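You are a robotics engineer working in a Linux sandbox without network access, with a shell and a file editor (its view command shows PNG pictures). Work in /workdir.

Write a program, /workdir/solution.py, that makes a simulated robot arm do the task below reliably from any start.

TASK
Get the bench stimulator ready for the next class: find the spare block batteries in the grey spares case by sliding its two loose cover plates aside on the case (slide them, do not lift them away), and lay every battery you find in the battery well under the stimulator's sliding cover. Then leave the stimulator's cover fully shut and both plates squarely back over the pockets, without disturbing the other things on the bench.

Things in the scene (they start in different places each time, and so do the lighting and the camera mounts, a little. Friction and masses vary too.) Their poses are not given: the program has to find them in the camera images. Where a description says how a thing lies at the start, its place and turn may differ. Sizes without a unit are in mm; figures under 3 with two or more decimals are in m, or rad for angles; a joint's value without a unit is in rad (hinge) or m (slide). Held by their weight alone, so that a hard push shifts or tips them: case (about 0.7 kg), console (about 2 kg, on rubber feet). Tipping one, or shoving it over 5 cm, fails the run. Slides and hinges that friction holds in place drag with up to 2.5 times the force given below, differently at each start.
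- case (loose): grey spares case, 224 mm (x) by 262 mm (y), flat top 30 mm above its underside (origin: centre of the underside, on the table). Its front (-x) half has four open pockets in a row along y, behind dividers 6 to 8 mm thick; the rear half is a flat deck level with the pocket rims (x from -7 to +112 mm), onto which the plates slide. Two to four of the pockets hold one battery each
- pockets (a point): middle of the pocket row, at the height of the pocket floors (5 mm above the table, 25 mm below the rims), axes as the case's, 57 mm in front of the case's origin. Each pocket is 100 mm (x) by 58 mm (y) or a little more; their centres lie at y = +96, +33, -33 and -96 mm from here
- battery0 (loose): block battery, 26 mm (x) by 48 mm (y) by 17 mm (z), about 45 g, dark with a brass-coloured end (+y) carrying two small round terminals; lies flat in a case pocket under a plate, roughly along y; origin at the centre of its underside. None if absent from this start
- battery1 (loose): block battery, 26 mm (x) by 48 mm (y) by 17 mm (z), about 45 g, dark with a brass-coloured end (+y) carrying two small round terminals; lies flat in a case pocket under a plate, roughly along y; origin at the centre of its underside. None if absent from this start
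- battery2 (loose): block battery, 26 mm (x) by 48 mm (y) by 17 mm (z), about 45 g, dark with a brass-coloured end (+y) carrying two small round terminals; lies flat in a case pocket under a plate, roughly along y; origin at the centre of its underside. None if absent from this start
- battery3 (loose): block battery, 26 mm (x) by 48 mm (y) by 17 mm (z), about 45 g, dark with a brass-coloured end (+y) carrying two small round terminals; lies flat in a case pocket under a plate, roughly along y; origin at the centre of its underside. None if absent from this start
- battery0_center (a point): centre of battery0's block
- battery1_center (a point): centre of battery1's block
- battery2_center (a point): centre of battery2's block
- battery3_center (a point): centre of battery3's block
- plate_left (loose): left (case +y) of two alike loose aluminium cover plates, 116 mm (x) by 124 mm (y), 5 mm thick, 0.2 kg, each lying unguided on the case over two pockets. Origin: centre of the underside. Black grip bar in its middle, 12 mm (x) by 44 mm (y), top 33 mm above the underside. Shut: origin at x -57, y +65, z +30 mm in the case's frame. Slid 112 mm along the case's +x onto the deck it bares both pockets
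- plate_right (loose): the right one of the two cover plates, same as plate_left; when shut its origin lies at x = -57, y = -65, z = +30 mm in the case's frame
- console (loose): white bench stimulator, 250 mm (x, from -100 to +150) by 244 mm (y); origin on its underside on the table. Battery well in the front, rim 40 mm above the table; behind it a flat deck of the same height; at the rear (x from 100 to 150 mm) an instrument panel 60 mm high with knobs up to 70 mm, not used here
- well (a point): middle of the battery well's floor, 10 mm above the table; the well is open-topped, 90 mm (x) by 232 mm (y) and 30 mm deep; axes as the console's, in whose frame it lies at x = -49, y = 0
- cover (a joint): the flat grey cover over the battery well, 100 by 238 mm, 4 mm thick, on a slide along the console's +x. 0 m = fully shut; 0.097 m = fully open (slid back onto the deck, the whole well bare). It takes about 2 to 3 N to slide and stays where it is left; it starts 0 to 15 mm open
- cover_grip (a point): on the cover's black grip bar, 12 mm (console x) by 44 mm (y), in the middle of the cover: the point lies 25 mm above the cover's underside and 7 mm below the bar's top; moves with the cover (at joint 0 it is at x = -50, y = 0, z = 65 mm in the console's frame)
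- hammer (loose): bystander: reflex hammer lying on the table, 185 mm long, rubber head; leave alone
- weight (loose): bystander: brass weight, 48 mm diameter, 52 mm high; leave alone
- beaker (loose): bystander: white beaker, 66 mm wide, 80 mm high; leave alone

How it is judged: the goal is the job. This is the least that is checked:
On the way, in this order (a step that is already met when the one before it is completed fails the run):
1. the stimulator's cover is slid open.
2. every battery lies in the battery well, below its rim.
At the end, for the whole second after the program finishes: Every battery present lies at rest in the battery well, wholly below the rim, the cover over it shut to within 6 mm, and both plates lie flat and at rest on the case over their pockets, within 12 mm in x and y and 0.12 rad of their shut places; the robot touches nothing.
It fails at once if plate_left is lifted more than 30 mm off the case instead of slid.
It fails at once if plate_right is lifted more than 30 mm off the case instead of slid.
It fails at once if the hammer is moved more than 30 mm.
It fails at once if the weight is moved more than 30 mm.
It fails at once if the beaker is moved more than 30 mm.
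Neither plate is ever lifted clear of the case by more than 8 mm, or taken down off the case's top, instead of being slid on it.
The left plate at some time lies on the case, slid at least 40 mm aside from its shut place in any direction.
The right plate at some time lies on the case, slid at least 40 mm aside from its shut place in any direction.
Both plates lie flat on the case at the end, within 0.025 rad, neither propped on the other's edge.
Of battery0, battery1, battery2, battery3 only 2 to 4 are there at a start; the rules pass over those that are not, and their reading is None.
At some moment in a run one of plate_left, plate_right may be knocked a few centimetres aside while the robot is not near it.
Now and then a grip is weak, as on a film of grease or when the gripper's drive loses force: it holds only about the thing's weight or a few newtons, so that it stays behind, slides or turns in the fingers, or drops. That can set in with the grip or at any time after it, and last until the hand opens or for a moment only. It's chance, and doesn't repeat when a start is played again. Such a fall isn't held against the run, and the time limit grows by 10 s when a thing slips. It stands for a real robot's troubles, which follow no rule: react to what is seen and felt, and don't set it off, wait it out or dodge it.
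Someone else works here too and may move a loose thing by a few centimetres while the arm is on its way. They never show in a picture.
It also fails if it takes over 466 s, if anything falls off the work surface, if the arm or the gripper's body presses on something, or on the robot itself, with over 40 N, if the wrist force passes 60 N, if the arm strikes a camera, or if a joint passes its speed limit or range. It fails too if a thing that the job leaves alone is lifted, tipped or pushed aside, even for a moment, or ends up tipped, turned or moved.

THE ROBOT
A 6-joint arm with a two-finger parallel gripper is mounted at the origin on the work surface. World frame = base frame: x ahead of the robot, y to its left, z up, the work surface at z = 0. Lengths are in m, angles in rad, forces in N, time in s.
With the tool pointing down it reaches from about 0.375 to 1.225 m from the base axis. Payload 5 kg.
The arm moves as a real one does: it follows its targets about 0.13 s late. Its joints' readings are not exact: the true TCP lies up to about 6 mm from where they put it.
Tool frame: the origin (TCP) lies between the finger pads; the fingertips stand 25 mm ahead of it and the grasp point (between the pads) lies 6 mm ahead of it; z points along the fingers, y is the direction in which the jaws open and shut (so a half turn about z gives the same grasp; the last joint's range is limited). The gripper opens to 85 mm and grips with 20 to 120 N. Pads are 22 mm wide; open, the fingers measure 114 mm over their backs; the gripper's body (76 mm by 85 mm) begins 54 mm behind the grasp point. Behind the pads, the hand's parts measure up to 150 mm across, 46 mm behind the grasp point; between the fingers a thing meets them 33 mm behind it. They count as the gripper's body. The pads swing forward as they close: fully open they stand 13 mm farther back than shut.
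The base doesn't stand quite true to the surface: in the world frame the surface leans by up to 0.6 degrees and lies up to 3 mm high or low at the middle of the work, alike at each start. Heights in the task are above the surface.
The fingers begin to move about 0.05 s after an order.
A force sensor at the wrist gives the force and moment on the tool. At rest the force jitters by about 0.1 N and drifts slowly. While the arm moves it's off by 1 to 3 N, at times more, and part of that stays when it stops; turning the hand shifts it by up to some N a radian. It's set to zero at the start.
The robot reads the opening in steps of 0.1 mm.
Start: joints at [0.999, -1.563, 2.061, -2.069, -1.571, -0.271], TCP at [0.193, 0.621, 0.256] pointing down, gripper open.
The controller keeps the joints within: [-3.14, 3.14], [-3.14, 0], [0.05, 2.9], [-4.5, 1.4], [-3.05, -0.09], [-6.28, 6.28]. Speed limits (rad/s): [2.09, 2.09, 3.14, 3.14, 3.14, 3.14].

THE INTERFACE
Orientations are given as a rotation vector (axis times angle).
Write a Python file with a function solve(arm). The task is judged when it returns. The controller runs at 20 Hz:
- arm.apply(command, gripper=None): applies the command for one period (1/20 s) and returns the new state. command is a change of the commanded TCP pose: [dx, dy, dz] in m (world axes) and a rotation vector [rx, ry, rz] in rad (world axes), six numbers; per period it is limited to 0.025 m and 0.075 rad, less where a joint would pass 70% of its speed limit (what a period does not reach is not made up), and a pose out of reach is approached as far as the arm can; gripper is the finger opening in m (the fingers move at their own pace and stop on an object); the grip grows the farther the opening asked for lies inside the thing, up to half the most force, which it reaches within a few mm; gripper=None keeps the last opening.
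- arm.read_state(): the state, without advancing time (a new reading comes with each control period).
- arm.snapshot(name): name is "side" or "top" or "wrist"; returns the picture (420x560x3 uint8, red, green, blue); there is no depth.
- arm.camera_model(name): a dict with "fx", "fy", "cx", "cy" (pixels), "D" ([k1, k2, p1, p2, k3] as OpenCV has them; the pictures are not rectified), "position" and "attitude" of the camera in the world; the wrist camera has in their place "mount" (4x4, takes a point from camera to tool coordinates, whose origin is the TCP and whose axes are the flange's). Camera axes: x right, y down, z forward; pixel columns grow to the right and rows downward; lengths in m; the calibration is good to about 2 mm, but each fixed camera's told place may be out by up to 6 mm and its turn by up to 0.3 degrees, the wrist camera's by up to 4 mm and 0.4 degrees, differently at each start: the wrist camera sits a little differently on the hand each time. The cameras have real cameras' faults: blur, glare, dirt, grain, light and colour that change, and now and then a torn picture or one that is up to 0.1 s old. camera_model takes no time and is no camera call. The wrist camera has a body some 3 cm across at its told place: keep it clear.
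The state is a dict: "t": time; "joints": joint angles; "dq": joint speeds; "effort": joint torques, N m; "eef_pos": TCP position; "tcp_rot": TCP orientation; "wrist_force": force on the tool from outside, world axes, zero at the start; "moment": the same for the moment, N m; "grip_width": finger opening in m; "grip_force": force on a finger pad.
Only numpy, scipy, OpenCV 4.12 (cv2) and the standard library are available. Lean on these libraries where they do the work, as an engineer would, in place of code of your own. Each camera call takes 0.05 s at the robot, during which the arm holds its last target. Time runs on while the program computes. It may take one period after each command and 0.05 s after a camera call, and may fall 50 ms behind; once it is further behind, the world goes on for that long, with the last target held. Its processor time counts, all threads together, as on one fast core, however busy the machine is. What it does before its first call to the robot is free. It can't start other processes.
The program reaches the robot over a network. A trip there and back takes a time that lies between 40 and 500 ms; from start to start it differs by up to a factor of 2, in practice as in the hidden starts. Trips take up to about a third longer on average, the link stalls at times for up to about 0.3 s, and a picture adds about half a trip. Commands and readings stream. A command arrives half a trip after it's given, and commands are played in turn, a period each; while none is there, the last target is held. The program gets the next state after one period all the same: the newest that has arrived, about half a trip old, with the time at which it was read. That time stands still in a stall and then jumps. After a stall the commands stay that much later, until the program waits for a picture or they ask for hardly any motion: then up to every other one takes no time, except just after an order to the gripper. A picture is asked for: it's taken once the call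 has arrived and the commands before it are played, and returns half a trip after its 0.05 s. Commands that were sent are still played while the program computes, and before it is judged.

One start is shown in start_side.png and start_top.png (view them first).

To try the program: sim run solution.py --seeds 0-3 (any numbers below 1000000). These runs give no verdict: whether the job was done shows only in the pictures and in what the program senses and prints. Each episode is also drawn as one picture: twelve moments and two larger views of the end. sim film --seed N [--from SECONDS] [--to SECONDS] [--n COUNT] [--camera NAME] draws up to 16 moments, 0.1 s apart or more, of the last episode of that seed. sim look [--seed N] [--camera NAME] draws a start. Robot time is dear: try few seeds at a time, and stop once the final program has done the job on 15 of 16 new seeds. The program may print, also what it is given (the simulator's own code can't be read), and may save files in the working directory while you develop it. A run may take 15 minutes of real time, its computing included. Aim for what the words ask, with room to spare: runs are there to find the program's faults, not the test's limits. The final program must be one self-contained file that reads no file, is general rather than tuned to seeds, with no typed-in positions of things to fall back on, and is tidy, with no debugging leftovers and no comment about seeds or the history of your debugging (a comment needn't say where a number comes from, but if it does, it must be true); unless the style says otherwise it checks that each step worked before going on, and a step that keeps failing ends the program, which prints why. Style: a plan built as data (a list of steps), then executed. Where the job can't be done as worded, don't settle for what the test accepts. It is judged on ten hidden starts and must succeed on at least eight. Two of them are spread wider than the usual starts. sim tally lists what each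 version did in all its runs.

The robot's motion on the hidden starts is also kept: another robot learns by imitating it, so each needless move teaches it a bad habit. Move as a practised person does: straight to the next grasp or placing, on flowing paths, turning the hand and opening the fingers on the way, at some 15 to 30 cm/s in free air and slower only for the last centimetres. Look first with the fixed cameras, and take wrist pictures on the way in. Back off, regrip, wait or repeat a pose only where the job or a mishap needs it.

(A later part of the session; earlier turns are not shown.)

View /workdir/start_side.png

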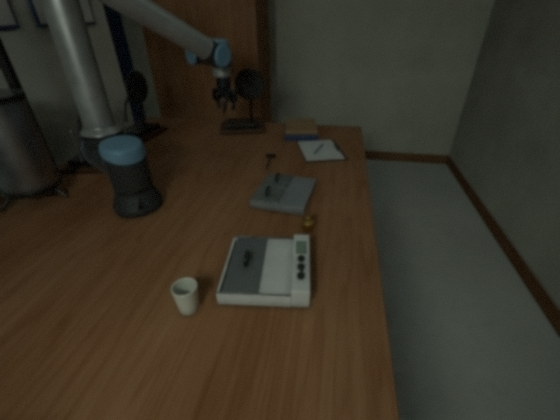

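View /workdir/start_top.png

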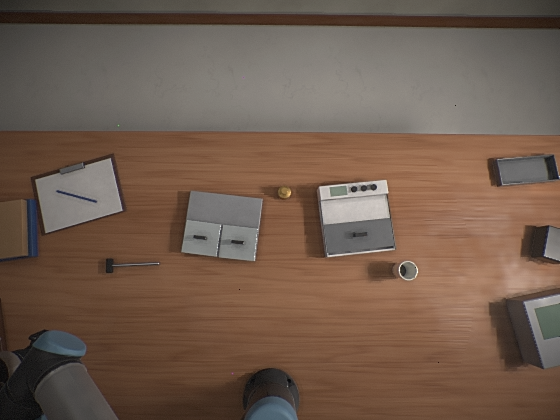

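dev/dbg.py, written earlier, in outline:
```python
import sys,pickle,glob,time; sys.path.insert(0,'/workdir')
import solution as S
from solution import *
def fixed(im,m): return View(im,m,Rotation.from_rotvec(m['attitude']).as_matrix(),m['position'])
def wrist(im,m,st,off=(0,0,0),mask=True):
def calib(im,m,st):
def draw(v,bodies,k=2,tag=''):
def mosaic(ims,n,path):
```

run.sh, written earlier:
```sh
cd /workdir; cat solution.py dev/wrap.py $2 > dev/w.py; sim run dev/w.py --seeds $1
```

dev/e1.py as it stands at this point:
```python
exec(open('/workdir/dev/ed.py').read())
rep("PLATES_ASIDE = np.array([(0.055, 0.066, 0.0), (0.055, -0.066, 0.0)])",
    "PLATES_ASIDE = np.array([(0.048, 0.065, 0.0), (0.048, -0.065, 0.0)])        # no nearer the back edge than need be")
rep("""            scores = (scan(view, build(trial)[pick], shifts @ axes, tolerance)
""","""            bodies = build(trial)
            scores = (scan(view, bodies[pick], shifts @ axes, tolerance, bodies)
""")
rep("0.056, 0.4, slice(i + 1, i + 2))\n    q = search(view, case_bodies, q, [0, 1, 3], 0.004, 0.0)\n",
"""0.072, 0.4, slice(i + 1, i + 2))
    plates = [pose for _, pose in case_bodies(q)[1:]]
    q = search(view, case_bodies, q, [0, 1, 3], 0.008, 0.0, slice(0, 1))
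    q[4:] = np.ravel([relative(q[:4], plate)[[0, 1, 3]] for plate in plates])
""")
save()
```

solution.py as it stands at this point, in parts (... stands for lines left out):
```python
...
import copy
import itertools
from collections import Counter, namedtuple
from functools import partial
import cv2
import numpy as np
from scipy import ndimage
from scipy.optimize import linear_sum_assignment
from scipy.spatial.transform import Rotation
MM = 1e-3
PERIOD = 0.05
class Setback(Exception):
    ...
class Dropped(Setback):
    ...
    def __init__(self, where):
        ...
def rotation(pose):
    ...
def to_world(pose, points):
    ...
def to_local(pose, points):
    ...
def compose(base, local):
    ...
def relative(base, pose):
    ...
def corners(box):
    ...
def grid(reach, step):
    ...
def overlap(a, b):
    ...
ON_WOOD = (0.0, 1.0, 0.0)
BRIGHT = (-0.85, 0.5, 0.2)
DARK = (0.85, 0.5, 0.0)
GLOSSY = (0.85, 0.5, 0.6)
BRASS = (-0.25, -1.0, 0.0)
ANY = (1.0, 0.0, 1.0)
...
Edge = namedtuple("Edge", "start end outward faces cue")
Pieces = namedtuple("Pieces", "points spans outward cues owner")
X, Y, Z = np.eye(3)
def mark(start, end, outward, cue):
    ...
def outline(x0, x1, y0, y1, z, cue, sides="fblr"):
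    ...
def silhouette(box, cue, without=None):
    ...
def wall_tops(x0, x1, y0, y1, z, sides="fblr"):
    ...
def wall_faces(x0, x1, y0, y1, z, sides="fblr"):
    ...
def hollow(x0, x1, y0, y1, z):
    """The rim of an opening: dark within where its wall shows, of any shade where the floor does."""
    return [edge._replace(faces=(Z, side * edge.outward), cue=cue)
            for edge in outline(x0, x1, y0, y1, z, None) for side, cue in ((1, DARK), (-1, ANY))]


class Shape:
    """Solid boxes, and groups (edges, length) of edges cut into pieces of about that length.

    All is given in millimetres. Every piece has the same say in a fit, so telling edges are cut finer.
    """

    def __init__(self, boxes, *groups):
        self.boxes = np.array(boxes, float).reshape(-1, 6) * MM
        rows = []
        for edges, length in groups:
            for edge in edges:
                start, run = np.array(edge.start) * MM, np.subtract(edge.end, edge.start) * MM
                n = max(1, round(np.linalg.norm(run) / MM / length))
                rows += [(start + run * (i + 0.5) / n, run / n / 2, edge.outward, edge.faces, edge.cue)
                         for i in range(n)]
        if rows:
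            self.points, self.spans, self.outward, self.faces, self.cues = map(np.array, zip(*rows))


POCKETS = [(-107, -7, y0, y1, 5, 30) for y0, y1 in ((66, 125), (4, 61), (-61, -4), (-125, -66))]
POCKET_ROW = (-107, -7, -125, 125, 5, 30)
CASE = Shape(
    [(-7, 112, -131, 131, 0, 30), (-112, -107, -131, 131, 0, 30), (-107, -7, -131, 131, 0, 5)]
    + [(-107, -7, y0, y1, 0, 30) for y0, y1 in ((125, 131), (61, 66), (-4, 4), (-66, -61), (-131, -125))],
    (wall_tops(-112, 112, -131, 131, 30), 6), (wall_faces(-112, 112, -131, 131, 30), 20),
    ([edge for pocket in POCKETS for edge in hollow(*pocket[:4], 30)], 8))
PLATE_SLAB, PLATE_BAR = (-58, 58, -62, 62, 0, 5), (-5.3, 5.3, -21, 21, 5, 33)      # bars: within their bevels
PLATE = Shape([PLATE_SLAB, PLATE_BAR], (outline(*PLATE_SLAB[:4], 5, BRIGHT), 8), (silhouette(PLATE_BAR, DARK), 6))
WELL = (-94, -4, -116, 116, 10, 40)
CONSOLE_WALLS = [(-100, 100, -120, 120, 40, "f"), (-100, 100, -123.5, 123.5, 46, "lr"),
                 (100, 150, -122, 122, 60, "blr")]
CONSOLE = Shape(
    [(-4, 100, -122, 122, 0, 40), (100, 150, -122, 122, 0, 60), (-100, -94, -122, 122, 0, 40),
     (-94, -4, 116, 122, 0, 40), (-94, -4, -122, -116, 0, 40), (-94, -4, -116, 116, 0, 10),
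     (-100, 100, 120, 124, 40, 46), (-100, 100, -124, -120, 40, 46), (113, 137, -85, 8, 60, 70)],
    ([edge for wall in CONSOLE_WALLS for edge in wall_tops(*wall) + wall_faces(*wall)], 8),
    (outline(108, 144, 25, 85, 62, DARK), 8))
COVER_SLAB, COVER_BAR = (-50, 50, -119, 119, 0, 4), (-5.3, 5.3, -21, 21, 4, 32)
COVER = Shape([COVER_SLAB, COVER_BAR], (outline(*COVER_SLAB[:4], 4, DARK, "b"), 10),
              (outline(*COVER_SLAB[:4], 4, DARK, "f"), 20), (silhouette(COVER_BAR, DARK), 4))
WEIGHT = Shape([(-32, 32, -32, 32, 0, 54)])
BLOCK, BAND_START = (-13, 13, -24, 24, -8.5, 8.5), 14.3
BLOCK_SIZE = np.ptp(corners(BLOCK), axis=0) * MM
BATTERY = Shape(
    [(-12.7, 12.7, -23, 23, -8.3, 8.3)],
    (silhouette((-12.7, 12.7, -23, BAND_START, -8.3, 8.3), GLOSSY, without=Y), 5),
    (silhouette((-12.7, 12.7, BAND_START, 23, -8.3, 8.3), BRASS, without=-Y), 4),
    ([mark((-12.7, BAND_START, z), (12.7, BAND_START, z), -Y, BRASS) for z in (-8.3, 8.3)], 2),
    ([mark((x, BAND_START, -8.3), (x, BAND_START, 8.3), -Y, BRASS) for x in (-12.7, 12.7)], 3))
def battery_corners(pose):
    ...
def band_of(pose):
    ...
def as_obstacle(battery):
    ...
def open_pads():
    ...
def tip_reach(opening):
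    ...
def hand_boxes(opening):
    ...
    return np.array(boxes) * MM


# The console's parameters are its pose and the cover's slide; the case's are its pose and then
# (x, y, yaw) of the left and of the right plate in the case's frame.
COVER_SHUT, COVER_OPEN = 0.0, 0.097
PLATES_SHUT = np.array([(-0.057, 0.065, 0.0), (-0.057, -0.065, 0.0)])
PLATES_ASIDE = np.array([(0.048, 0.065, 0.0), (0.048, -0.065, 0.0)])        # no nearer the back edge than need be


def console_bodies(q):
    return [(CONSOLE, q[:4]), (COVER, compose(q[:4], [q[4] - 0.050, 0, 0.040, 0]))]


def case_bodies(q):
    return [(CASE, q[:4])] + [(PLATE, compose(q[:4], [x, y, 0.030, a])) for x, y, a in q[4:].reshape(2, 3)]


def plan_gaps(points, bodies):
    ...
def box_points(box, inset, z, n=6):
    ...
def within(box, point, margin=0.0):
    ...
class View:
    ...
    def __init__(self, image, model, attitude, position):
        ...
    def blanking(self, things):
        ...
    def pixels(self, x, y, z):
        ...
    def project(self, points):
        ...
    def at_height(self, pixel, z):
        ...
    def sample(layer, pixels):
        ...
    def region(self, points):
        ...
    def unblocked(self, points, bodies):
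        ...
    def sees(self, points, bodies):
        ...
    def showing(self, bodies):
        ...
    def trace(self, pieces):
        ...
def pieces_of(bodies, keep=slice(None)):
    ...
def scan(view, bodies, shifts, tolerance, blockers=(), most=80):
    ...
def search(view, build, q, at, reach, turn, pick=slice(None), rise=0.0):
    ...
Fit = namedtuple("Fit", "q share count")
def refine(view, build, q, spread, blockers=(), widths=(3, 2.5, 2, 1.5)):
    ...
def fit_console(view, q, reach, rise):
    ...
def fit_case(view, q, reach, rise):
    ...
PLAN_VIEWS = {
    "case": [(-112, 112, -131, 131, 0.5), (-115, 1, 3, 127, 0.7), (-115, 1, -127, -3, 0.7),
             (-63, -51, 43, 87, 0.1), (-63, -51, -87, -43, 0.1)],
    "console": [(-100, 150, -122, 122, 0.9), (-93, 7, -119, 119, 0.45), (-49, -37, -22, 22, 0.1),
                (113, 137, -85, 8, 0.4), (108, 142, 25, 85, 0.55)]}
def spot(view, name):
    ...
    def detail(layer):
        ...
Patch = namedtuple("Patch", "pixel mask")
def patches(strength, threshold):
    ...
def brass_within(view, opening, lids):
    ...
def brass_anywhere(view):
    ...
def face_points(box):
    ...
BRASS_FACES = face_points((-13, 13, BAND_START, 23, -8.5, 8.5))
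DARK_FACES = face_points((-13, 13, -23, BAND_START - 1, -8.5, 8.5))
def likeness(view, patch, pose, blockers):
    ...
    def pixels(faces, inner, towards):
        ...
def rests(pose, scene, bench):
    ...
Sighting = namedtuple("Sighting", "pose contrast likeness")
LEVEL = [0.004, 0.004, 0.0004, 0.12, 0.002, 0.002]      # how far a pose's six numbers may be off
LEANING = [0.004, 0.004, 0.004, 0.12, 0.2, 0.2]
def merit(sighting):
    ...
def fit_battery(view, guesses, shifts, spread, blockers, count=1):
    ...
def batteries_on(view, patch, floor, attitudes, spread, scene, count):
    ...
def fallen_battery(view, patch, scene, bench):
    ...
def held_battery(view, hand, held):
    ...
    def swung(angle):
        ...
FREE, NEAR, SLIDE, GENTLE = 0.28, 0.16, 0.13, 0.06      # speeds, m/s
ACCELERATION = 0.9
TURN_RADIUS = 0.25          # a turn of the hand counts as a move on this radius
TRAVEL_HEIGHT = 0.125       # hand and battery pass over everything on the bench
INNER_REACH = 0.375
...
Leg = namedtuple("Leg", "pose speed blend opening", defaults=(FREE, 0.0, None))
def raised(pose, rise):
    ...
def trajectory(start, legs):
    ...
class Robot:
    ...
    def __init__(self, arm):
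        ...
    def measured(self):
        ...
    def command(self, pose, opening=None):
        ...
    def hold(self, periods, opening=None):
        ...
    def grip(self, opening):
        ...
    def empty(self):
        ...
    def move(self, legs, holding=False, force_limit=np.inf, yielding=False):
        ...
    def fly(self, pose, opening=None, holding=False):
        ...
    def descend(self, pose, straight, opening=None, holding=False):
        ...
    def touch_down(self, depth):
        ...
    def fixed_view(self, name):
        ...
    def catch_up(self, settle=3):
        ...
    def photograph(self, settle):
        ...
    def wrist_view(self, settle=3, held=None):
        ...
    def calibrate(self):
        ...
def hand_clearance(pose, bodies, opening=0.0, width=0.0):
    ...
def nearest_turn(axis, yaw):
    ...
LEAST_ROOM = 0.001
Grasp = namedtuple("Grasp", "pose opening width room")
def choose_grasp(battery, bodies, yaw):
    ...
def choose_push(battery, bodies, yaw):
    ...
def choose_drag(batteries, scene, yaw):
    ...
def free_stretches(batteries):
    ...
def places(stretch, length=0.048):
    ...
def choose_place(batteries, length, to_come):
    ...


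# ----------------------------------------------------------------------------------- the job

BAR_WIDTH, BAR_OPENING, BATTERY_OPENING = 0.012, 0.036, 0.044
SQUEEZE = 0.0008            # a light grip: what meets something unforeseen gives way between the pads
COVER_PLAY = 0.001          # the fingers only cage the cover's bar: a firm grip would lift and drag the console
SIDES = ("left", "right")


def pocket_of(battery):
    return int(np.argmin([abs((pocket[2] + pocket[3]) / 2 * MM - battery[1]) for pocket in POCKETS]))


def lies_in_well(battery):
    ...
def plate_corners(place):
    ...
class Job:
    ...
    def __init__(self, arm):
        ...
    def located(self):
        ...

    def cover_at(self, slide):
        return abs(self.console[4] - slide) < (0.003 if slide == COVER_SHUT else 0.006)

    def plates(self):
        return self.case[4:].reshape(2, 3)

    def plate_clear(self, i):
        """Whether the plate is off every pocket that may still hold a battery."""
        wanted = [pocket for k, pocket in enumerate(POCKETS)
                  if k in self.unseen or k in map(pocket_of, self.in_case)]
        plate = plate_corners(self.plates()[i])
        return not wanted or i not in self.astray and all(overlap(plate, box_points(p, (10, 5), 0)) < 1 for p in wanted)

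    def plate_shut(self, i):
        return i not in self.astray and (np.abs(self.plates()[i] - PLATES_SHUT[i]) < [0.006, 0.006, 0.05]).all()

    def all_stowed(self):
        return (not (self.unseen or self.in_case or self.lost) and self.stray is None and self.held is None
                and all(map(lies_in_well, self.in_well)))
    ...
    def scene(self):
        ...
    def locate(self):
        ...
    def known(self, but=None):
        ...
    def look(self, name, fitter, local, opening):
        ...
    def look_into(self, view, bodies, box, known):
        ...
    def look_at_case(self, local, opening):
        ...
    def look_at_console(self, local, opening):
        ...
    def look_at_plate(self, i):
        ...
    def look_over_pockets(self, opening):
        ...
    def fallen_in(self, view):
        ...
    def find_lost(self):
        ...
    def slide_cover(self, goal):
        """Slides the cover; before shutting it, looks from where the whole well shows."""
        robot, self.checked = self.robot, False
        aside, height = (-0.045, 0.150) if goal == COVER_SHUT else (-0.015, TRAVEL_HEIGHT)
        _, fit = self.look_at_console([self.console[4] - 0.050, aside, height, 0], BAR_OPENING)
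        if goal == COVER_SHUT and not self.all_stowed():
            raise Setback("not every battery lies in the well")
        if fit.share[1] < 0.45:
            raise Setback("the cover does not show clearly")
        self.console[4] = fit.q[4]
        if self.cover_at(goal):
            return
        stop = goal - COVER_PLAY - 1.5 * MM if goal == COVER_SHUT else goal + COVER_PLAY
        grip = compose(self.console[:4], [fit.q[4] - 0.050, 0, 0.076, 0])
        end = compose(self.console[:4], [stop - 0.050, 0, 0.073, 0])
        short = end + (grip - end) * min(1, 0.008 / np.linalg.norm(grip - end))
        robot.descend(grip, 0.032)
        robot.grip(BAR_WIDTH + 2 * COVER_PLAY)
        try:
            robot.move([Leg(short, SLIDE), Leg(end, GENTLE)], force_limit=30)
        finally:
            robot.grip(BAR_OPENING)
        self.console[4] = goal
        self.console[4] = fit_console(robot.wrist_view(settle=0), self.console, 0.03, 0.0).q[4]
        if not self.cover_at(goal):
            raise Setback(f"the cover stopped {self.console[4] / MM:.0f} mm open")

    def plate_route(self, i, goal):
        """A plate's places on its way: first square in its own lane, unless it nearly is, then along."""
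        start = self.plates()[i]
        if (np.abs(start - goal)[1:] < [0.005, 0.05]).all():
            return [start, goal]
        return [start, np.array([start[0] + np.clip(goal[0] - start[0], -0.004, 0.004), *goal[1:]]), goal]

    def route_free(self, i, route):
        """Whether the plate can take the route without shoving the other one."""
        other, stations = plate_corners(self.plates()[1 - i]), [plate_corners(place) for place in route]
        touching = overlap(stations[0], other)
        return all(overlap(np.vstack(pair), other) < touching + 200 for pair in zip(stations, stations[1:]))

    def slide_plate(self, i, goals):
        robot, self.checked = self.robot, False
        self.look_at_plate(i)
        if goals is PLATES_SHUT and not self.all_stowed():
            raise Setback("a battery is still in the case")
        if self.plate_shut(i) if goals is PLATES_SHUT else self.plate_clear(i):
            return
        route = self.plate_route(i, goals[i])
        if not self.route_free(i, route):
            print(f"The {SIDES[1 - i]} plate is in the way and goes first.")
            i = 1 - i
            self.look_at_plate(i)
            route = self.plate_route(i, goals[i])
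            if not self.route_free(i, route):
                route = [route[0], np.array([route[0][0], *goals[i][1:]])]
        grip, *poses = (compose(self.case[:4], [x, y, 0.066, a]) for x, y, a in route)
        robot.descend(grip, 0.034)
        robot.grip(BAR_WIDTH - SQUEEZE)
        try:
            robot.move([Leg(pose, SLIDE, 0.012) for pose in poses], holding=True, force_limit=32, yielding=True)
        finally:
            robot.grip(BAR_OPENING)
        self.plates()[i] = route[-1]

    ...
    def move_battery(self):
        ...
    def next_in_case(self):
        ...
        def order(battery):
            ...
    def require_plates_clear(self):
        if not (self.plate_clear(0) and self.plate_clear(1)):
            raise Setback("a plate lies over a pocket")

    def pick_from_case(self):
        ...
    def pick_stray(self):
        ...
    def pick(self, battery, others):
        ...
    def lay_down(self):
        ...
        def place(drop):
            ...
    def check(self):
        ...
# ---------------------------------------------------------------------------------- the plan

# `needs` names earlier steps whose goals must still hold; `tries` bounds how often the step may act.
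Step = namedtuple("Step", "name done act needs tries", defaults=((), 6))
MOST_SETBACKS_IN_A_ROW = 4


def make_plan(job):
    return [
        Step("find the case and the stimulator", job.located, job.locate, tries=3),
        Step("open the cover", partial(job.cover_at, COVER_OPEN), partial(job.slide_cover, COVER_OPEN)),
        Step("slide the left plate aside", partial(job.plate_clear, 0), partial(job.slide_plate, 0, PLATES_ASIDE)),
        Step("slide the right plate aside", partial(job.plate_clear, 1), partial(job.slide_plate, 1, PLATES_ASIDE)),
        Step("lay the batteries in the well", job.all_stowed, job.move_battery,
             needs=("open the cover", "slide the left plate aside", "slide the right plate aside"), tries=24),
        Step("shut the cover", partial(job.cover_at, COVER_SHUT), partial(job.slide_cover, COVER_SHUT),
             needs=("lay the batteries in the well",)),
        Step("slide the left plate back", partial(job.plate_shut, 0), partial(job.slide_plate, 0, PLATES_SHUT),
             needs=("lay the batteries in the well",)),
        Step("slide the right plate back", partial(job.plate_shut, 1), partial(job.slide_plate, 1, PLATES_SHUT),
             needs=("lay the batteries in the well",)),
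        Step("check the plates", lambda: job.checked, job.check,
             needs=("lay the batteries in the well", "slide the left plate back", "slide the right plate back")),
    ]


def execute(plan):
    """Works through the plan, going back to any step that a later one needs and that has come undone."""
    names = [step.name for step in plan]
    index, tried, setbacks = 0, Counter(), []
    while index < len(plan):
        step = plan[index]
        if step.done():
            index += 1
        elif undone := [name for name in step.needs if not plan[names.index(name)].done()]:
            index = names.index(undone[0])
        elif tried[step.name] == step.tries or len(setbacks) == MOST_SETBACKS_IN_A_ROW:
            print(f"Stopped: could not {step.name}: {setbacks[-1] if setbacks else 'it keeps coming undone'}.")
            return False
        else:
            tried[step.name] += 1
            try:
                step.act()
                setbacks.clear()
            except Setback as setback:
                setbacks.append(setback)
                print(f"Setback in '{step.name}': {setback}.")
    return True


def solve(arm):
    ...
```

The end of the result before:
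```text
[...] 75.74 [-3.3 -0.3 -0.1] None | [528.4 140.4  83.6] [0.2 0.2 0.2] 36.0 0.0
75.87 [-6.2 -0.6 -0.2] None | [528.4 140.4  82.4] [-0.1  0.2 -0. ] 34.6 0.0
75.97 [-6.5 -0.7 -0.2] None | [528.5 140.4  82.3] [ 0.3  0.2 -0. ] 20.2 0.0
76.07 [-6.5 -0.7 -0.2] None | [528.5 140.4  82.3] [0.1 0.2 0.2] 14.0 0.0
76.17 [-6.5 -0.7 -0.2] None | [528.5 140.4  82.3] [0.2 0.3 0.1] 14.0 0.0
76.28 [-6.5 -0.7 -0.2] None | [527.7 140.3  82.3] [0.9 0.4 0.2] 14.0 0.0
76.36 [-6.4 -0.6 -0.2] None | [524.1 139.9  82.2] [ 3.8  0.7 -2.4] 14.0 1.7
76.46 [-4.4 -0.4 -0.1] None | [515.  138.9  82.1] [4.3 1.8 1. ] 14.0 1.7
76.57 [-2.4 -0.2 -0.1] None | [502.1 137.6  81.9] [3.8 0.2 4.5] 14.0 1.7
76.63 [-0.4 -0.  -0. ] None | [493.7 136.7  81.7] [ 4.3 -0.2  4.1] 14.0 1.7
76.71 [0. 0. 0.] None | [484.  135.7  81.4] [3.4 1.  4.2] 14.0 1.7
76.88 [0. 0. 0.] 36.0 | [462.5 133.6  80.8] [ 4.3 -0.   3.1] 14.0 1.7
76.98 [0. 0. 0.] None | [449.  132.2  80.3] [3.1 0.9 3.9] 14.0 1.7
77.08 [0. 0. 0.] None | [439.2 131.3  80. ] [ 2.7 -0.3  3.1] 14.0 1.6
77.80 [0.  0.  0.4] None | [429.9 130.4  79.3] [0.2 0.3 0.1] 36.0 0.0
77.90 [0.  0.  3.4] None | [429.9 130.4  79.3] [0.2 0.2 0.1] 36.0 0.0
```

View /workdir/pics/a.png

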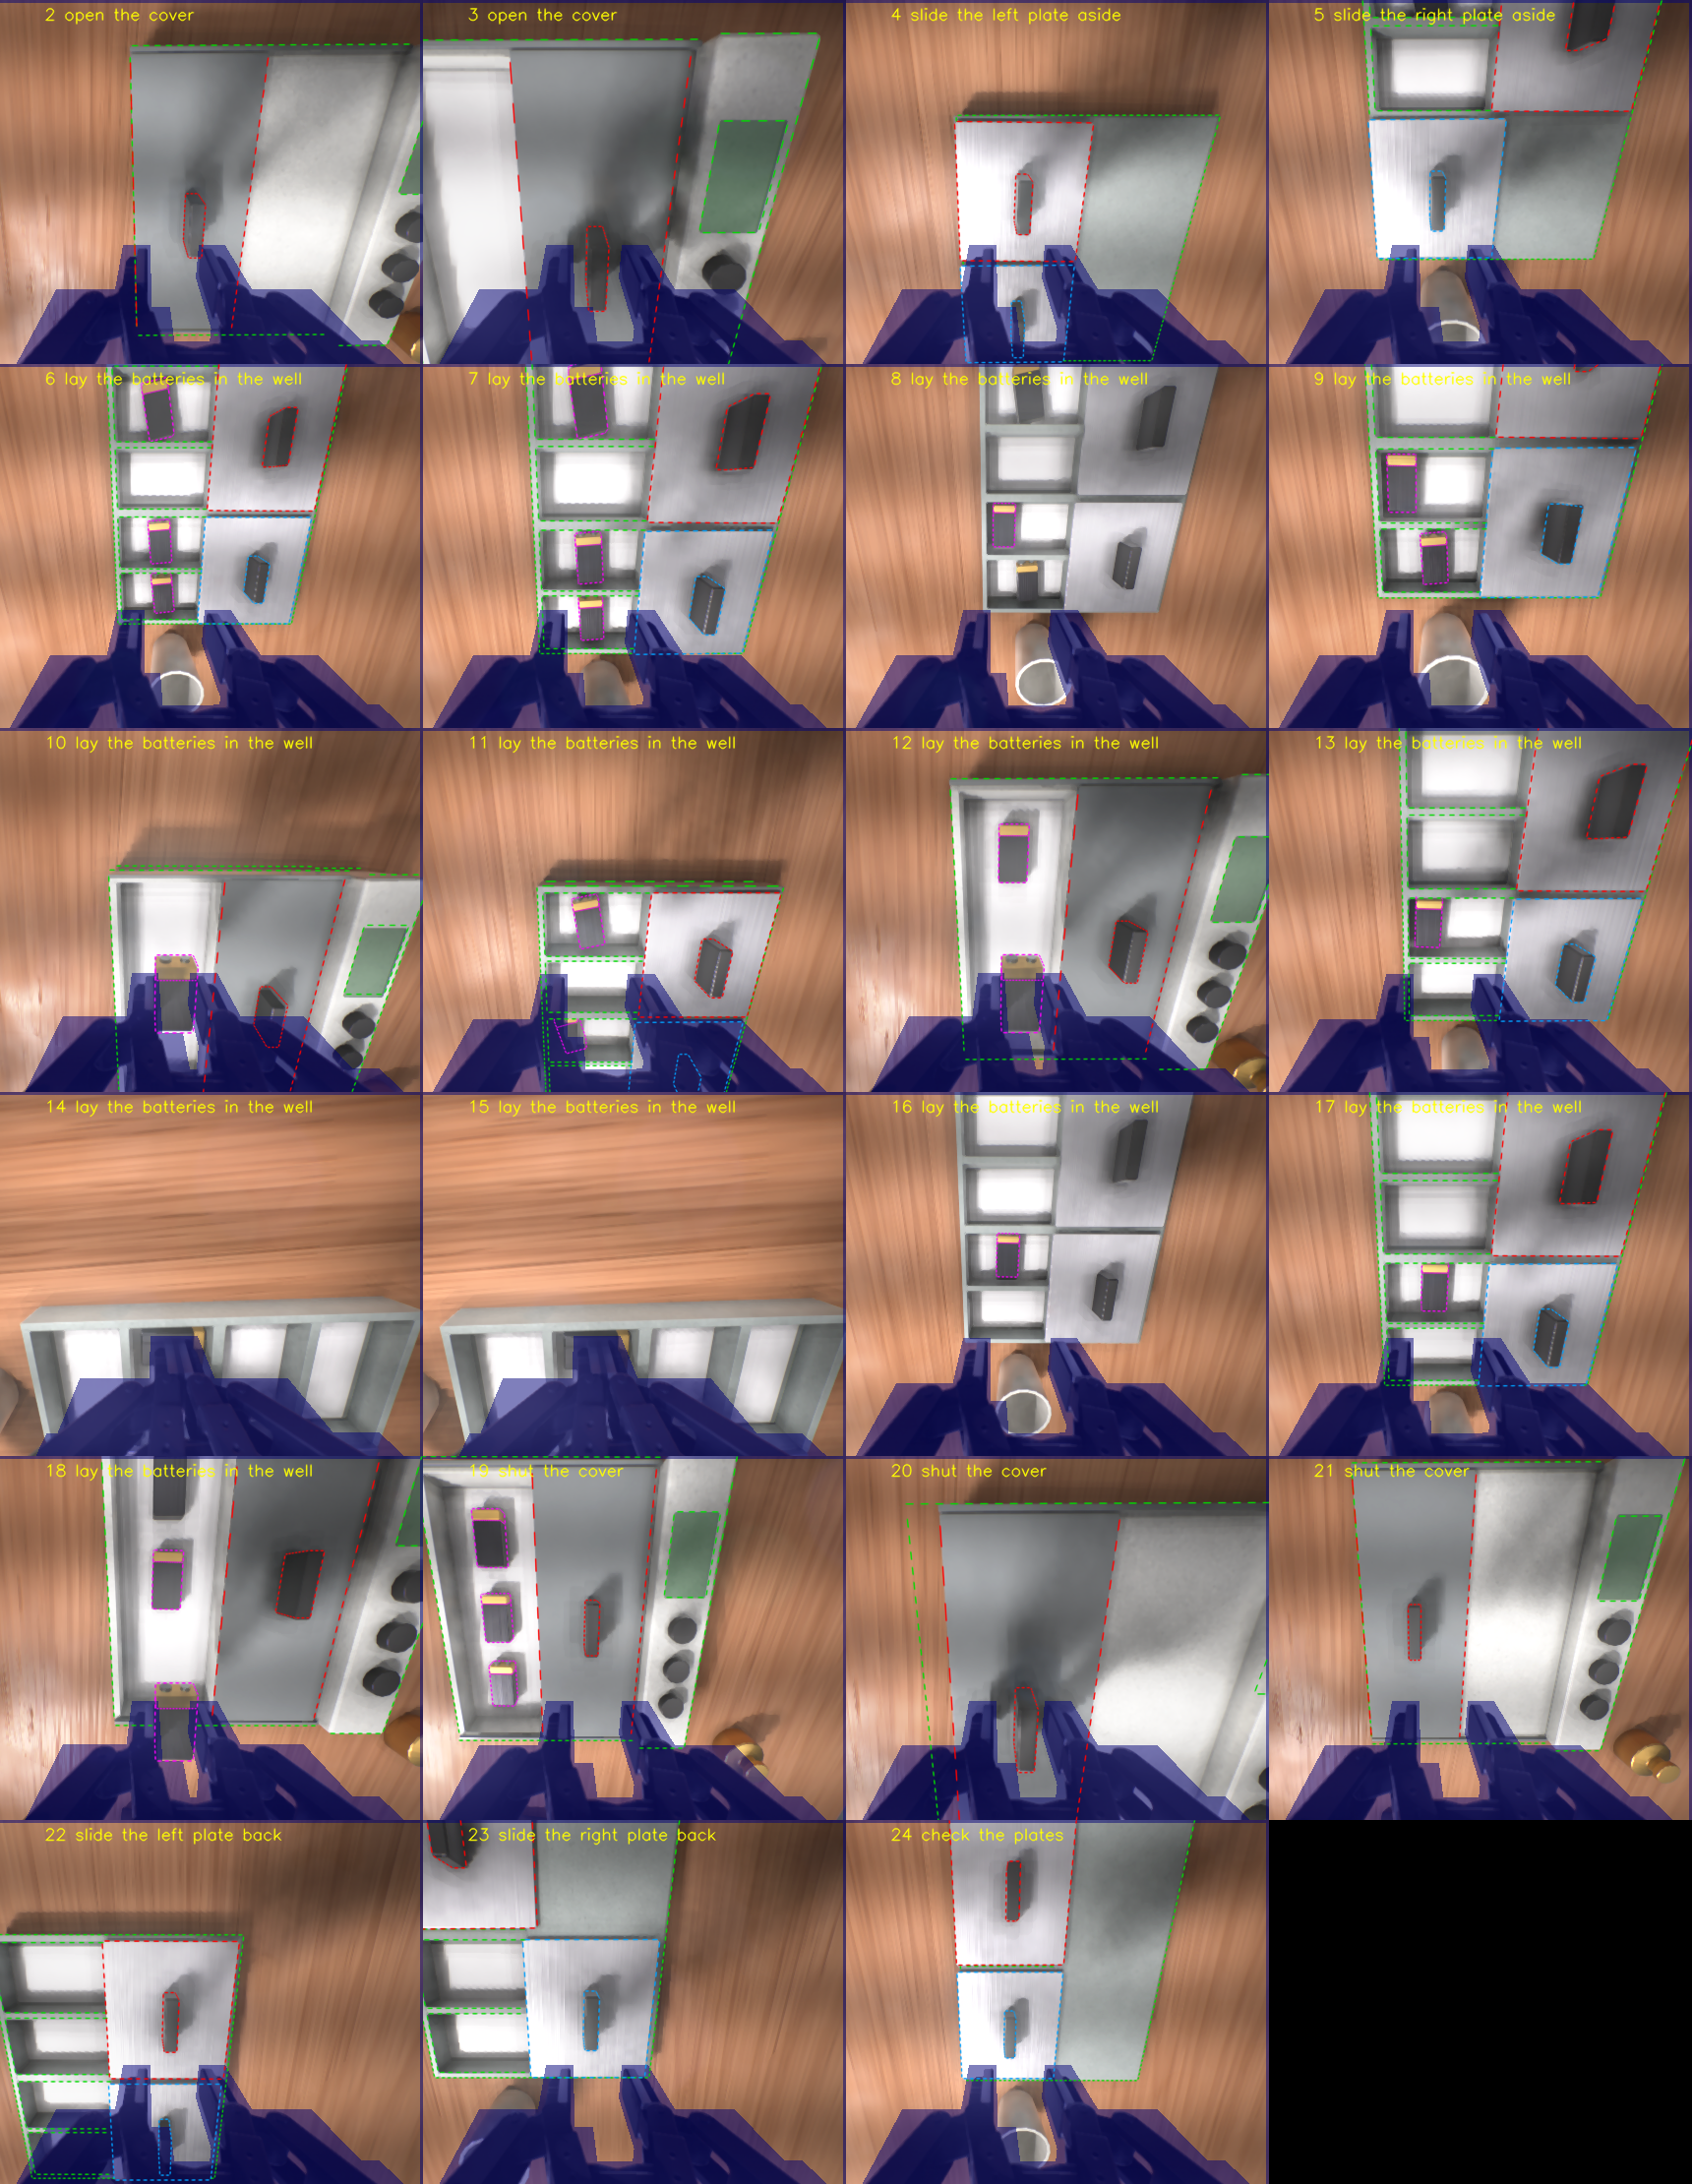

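```bash
cd /workdir && cat > dev/t16.py <<'E'
import sys; sys.path.insert(0,'/workdir/dev')
from dbg import *
cv2.setNumThreads(1)
files='data/old/r_4266261.pkl data/old/r_4300323.pkl data/old/r_4516222.pkl data/r_4508236.pkl data/r_4539531.pkl data/r_4270849.pkl data/r_4305771.pkl data/old/r_4164695.pkl'.split()
D=[]
for f in files:
    R=load(f); ps=[]
    for i,p in enumerate(R['pics']):
        if p.get('console') is None or p['cam']!='wrist' or not any(n=='fit_console' for n,_ in p['fits']): continue
        v=wrist(p['im'],R['ms']['wrist'],p['st'],p['off'])
        if p['st']['grip_force']>1: v=v.blanking([to_world(v.hand,corners(b)) for b in hand_boxes(p['st']['grip_width'])]+[to_world(v.hand,corners((-16,16,-28,28,-33,-8))*MM)])
        ps.append((i,v,p['console'],p['cmd'][2]<.1))
    D.append((f,ps))
boxes=CONSOLE.boxes/MM
T=[e for w in CONSOLE_WALLS for e in wall_tops(*w)]; F=[e for w in CONSOLE_WALLS for e in wall_faces(*w)]; scr=outline(108,144,25,85,62,DARK)
rim=[e for e in hollow(*WELL[:4],40) if e.outward[0]<=0]
rimA=outline(*WELL[:4],40,ANY,'flr')
k=int(sys.argv[1])
for name,g in [[('now',[(T,8),(F,8),(scr,8)]),('f20',[(T,8),(F,20),(scr,8)])],[('f20 rim12',[(T,8),(F,20),(scr,8),(rim,12)]),('f8 rim12',[(T,8),(F,8),(scr,8),(rim,12)])],[('f20 rimA',[(T,8),(F,20),(scr,8),(rimA,12)]),('f14 rimA20',[(T,8),(F,14),(scr,8),(rimA,20)])],[('f14',[(T,8),(F,14),(scr,8)]),('f20 rim20',[(T,8),(F,20),(scr,8),(rim,20)])]][k]:
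    S.CONSOLE=Shape(boxes,*g)
    E=[];SH=[];bad=[];sl=[]
    for f,ps in D:
        r=[fit_console(v,q.copy(),.004 if low else .064,.005 if j==0 else 0) for j,(i,v,q,low) in enumerate(ps)]
        sl+=[round(x.q[4]*1e3) for x,p in zip(r,ps) if p[3]]
        ps=[(p,x) for p,x in zip(ps,r) if not p[3]]
        Q=np.array([x.q[:4] for _,x in ps]); e=(Q-np.median(Q,0))*1e3; E+=list(e); SH+=[x.share[0] for _,x in ps]
        bad+=[(f[-11:-4],p[0],np.round(x).astype(int).tolist(),int(y.share[0]*100)) for (p,y),x in zip(ps,e) if np.abs(x[:2]).max()>2.5 or abs(x[3])>13 or y.share[0]<.72]
    print(name,'rms',np.round(np.sqrt(np.mean(np.square(E),0)),2).tolist(),'share',int(np.mean(SH)*100),int(np.min(SH)*100),len(SH),bad,sl)
E
for k in 0 1 2 3; do OMP_NUM_THREADS=1 python3 dev/t16.py $k > /tmp/o$k & done; wait; cat /tmp/o[0-3]
```

```text
now rms [0.36, 1.11, 0.27, 3.78] share 91 65 33 [('4266261', 11, [0, -3, 0, 2], 86), ('4300323', 10, [1, -1, 0, 11], 65), ('4300323', 12, [0, -1, 0, 5], 66), ('4508236', 10, [0, 0, 0, 12], 68), ('4305771', 10, [0, 4, 1, -2], 65)] [96, 1, 96, 0, 94, 97, 96, 1, 96, 96, 1, 94]
f20 rms [0.29, 0.71, 0.25, 1.78] share 93 78 33 [] [96, 1, 96, 0, 94, 97, 96, 1, 96, 96, 1, 94]
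f20 rim12 rms [0.36, 1.05, 0.27, 3.02] share 90 74 33 [('4508236', 10, [-1, 3, 0, -14], 74), ('4305771', 10, [-1, 4, 1, -5], 78)] [96, 1, 96, 0, 94, 97, 96, 1, 96, 96, 1, 94]
f8 rim12 rms [0.31, 1.11, 0.24, 1.74] share 88 65 33 [('4266261', 8, [0, -3, 1, -2], 85), ('4300323', 10, [0, 0, 0, 0], 69), ('4300323', 12, [0, 0, 0, -1], 66), ('4508236', 10, [0, 0, 0, -3], 65), ('4305771', 10, [-1, 4, 1, -4], 70)] [96, 1, 96, 0, 94, 97, 96, 1, 96, 96, 1, 94]
f20 rimA rms [0.39, 1.04, 0.31, 3.04] share 91 74 33 [('4508236', 10, [-1, 3, 0, -14], 74), ('4305771', 10, [-1, 4, 1, -6], 78)] [96, 1, 96, 0, 94, 97, 96, 1, 96, 96, 1, 94]
f14 rimA20 rms [0.37, 0.8, 0.3, 2.32] share 91 70 33 [('4508236', 10, [0, 0, 0, -3], 70)] [96, 1, 96, 0, 94, 97, 96, 1, 96, 96, 1, 94]
f14 rms [0.29, 0.78, 0.24, 2.25] share 92 70 33 [('4508236', 10, [0, 0, 0, -1], 70)] [96, 1, 96, 0, 94, 97, 96, 1, 96, 96, 1, 94]
f20 rim20 rms [0.37, 0.67, 0.32, 1.85] share 92 77 33 [] [96, 1, 96, 0, 94, 97, 96, 1, 96, 96, 1, 94]
```

```bash
cd /workdir && cat > dev/e4.py <<'E'
exec(open('/workdir/dev/ed.py').read())
rep("""    ([edge for wall in CONSOLE_WALLS for edge in wall_tops(*wall) + wall_faces(*wall)], 8),
""","""    ([edge for wall in CONSOLE_WALLS for edge in wall_tops(*wall)], 8),
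    ([edge for wall in CONSOLE_WALLS for edge in wall_faces(*wall)], 20),
""")
between("PLATES_ASIDE =","\n\n\ndef console_bodies",'''# A plate goes no farther back than the fingers need, so that a knock is less likely to send it off the case.
PLATES_ASIDE = np.array([(0.044, 0.065, 0.0), (0.044, -0.065, 0.0)])
FARTHER_ASIDE = np.array([0.008, 0.0, 0.0])''')
rep("self.console, 0.03, 0.0).q[4]","self.console, 0.004, 0.0).q[4]")
between("    def plate_clear(","    def plate_shut(",'''    def leaves_room(self, place):
        """Whether a plate there bares the pockets not yet looked into and lets the fingers at every battery."""
        row = corners(POCKET_ROW) * MM
        wanted = [box_points(POCKETS[k], (15, 5), 0) for k in self.unseen]
        wanted += [to_world(b[:4], FINGER_ROOM).clip(row.min(0) + 0.002, row.max(0) - 0.002) for b in self.in_case]
        return all(overlap(plate_corners(place), points) < 1 for points in wanted)

    def plate_clear(self, i):
        return i not in self.astray and self.leaves_room(self.plates()[i])

''')
rep('''SIDES = ("left", "right")
''','''FINGER_ROOM = np.vstack([corners((-33, 33, -8, 8, 0, 0)), corners(BLOCK)]) * MM      # round a battery
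SIDES = ("left", "right")
''')
between("    def plate_route(","    def route_free(",'''    def plate_route(self, i, shut):
        """A plate's places on its way: first square in its own lane, unless it nearly is, then along."""
        start, goal = self.plates()[i], (PLATES_SHUT if shut else PLATES_ASIDE)[i]
        if not shut and not self.leaves_room(goal - FARTHER_ASIDE / 2):
            goal = goal + FARTHER_ASIDE
        if (np.abs(start - goal)[1:] < [0.005, 0.05]).all():
            return [start, goal]
        return [start, np.array([start[0] + np.clip(goal[0] - start[0], -0.004, 0.004), *goal[1:]]), goal]

''')
between("    def slide_plate(","        grip, *poses",'''    def slide_plate(self, i, shut):
        """Slides a plate aside or back, or else the other one out of its way."""
        robot, self.checked = self.robot, False
        self.look_at_plate(i)
        if shut and not self.all_stowed():
            raise Setback("a battery is still in the case")
        if self.plate_shut(i) if shut else self.plate_clear(i):
            return
        route = self.plate_route(i, shut)
        if not self.route_free(i, route):
            print(f"The {SIDES[1 - i]} plate is in the way and goes first.")
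            i = 1 - i
            self.look_at_plate(i)
            route = self.plate_route(i, shut)
            if not self.route_free(i, route):
                route = [route[0], np.array([route[0][0], *route[-1][1:]])]
''')
between("def make_plan(","def execute(",'''def make_plan(job):
    return [
        Step("find the case and the stimulator", job.located, job.locate, tries=3),
        Step("open the cover", partial(job.cover_at, COVER_OPEN), partial(job.slide_cover, COVER_OPEN)),
        Step("slide the left plate aside", partial(job.plate_clear, 0), partial(job.slide_plate, 0, shut=False)),
        Step("slide the right plate aside", partial(job.plate_clear, 1), partial(job.slide_plate, 1, shut=False)),
        Step("lay the batteries in the well", job.all_stowed, job.move_battery,
             needs=("open the cover", "slide the left plate aside", "slide the right plate aside"), tries=24),
        Step("shut the cover", partial(job.cover_at, COVER_SHUT), partial(job.slide_cover, COVER_SHUT),
             needs=("lay the batteries in the well",)),
        Step("slide the left plate back", partial(job.plate_shut, 0), partial(job.slide_plate, 0, shut=True),
             needs=("lay the batteries in the well",)),
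        Step("slide the right plate back", partial(job.plate_shut, 1), partial(job.slide_plate, 1, shut=True),
             needs=("lay the batteries in the well",)),
        Step("check the plates", lambda: job.checked, job.check,
             needs=("lay the batteries in the well", "slide the left plate back", "slide the right plate back")),
    ]


''')
rep('"a plate lies over a pocket"','"a plate is in the way"')
save()
E
python3 dev/e4.py; bash dev/run.sh 17-20
```

```text
seed 17: ran (45.49 s, 1.98 s of it while the program computed)
  peaks (forces smoothed over 0.04 s; joint_speed as a share of its limit): {'wrist_N': 7.95, 'joint_speed': 0.37}; upsets: ['plate_right knocked at 40.1 s']
  printed:
    0.0 key 4576833
    40.9 Setback in 'shut the cover': the cover does not show clearly.
    42.1 Setback in 'shut the cover': the cover does not show clearly.
    43.1 Setback in 'shut the cover': the cover does not show clearly.
    43.9 Setback in 'shut the cover': the cover does not show clearly.
    43.9 Stopped: could not shut the cover: the cover does not show clearly.
    43.9 cover 95.5 plates [102.9  -0.6  -5.7  99.6  -0.9  -6.7] well [[-50, 62, 18, 13], [-49, -17, 18, 43]]
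seed 18: ran (78.74 s, 3.54 s of it while the program computed)
  peaks (forces smoothed over 0.04 s; joint_speed as a share of its limit): {'wrist_N': 8.52, 'joint_speed': 0.24}; upsets: ['console was moved 35 mm at 3.9 s', 'plate_left knocked at 7.8 s']
  printed:
    0.0 key 4403216
    77.0 Done: 4 batteries in the well, the cover and both plates shut.
    77.0 cover 1.2 plates [-1.2  1.3  3.9 -0.1  1.  -1.4] well [[-49, 84, 18, -15], [-49, 29, 18, 47], [-50, -27, 18, -21], [-50, -82, 18, 41]]
seed 19: ran (90.03 s, 3.67 s of it while the program computed)
  peaks (forces smoothed over 0.04 s; joint_speed as a share of its limit): {'wrist_N': 8.32, 'joint_speed': 0.32}; upsets: ['plate_right knocked at 27.2 s']
  printed:
    0.0 key 4532411
    4.1 Setback in 'open the cover': the cover does not show clearly.
    46.0 Setback in 'lay the batteries in the well': a plate is in the way.
    88.3 Done: 4 batteries in the well, the cover and both plates shut.
    88.3 cover 1.0 plates [-0.5  1.4  1.8 -0.   1.4 -1.1] well [[-50, 82, 18, 2], [-50, 25, 18, 9], [-49, -30, 18, 10], [-49, -84, 18, -12]]
seed 20: ran (85.72 s, 3.15 s of it while the program computed)
  peaks (forces smoothed over 0.04 s; joint_speed as a share of its limit): {'wrist_N': 6.78, 'joint_speed': 0.33}; upsets: ['console was moved 26 mm at 3.7 s']
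  printed:
    0.0 key 4520399
    83.9 Done: 4 batteries in the well, the cover and both plates shut.
    83.9 cover -0.2 plates [ 0.5  0.1  0.3 -0.6  1.5  0.8] well [[-50, 82, 18, 5], [-50, 28, 18, -4], [-50, -27, 18, 8], [-51, -82, 18, 4]]
seed 17 drawn, picture: /workdir/pics/film_25_17.png
seed 18 drawn, picture: /workdir/pics/film_25_18.png
seed 19 drawn, picture: /workdir/pics/film_25_19.png
seed 20 drawn, picture: /workdir/pics/film_25_20.png
4 run
```

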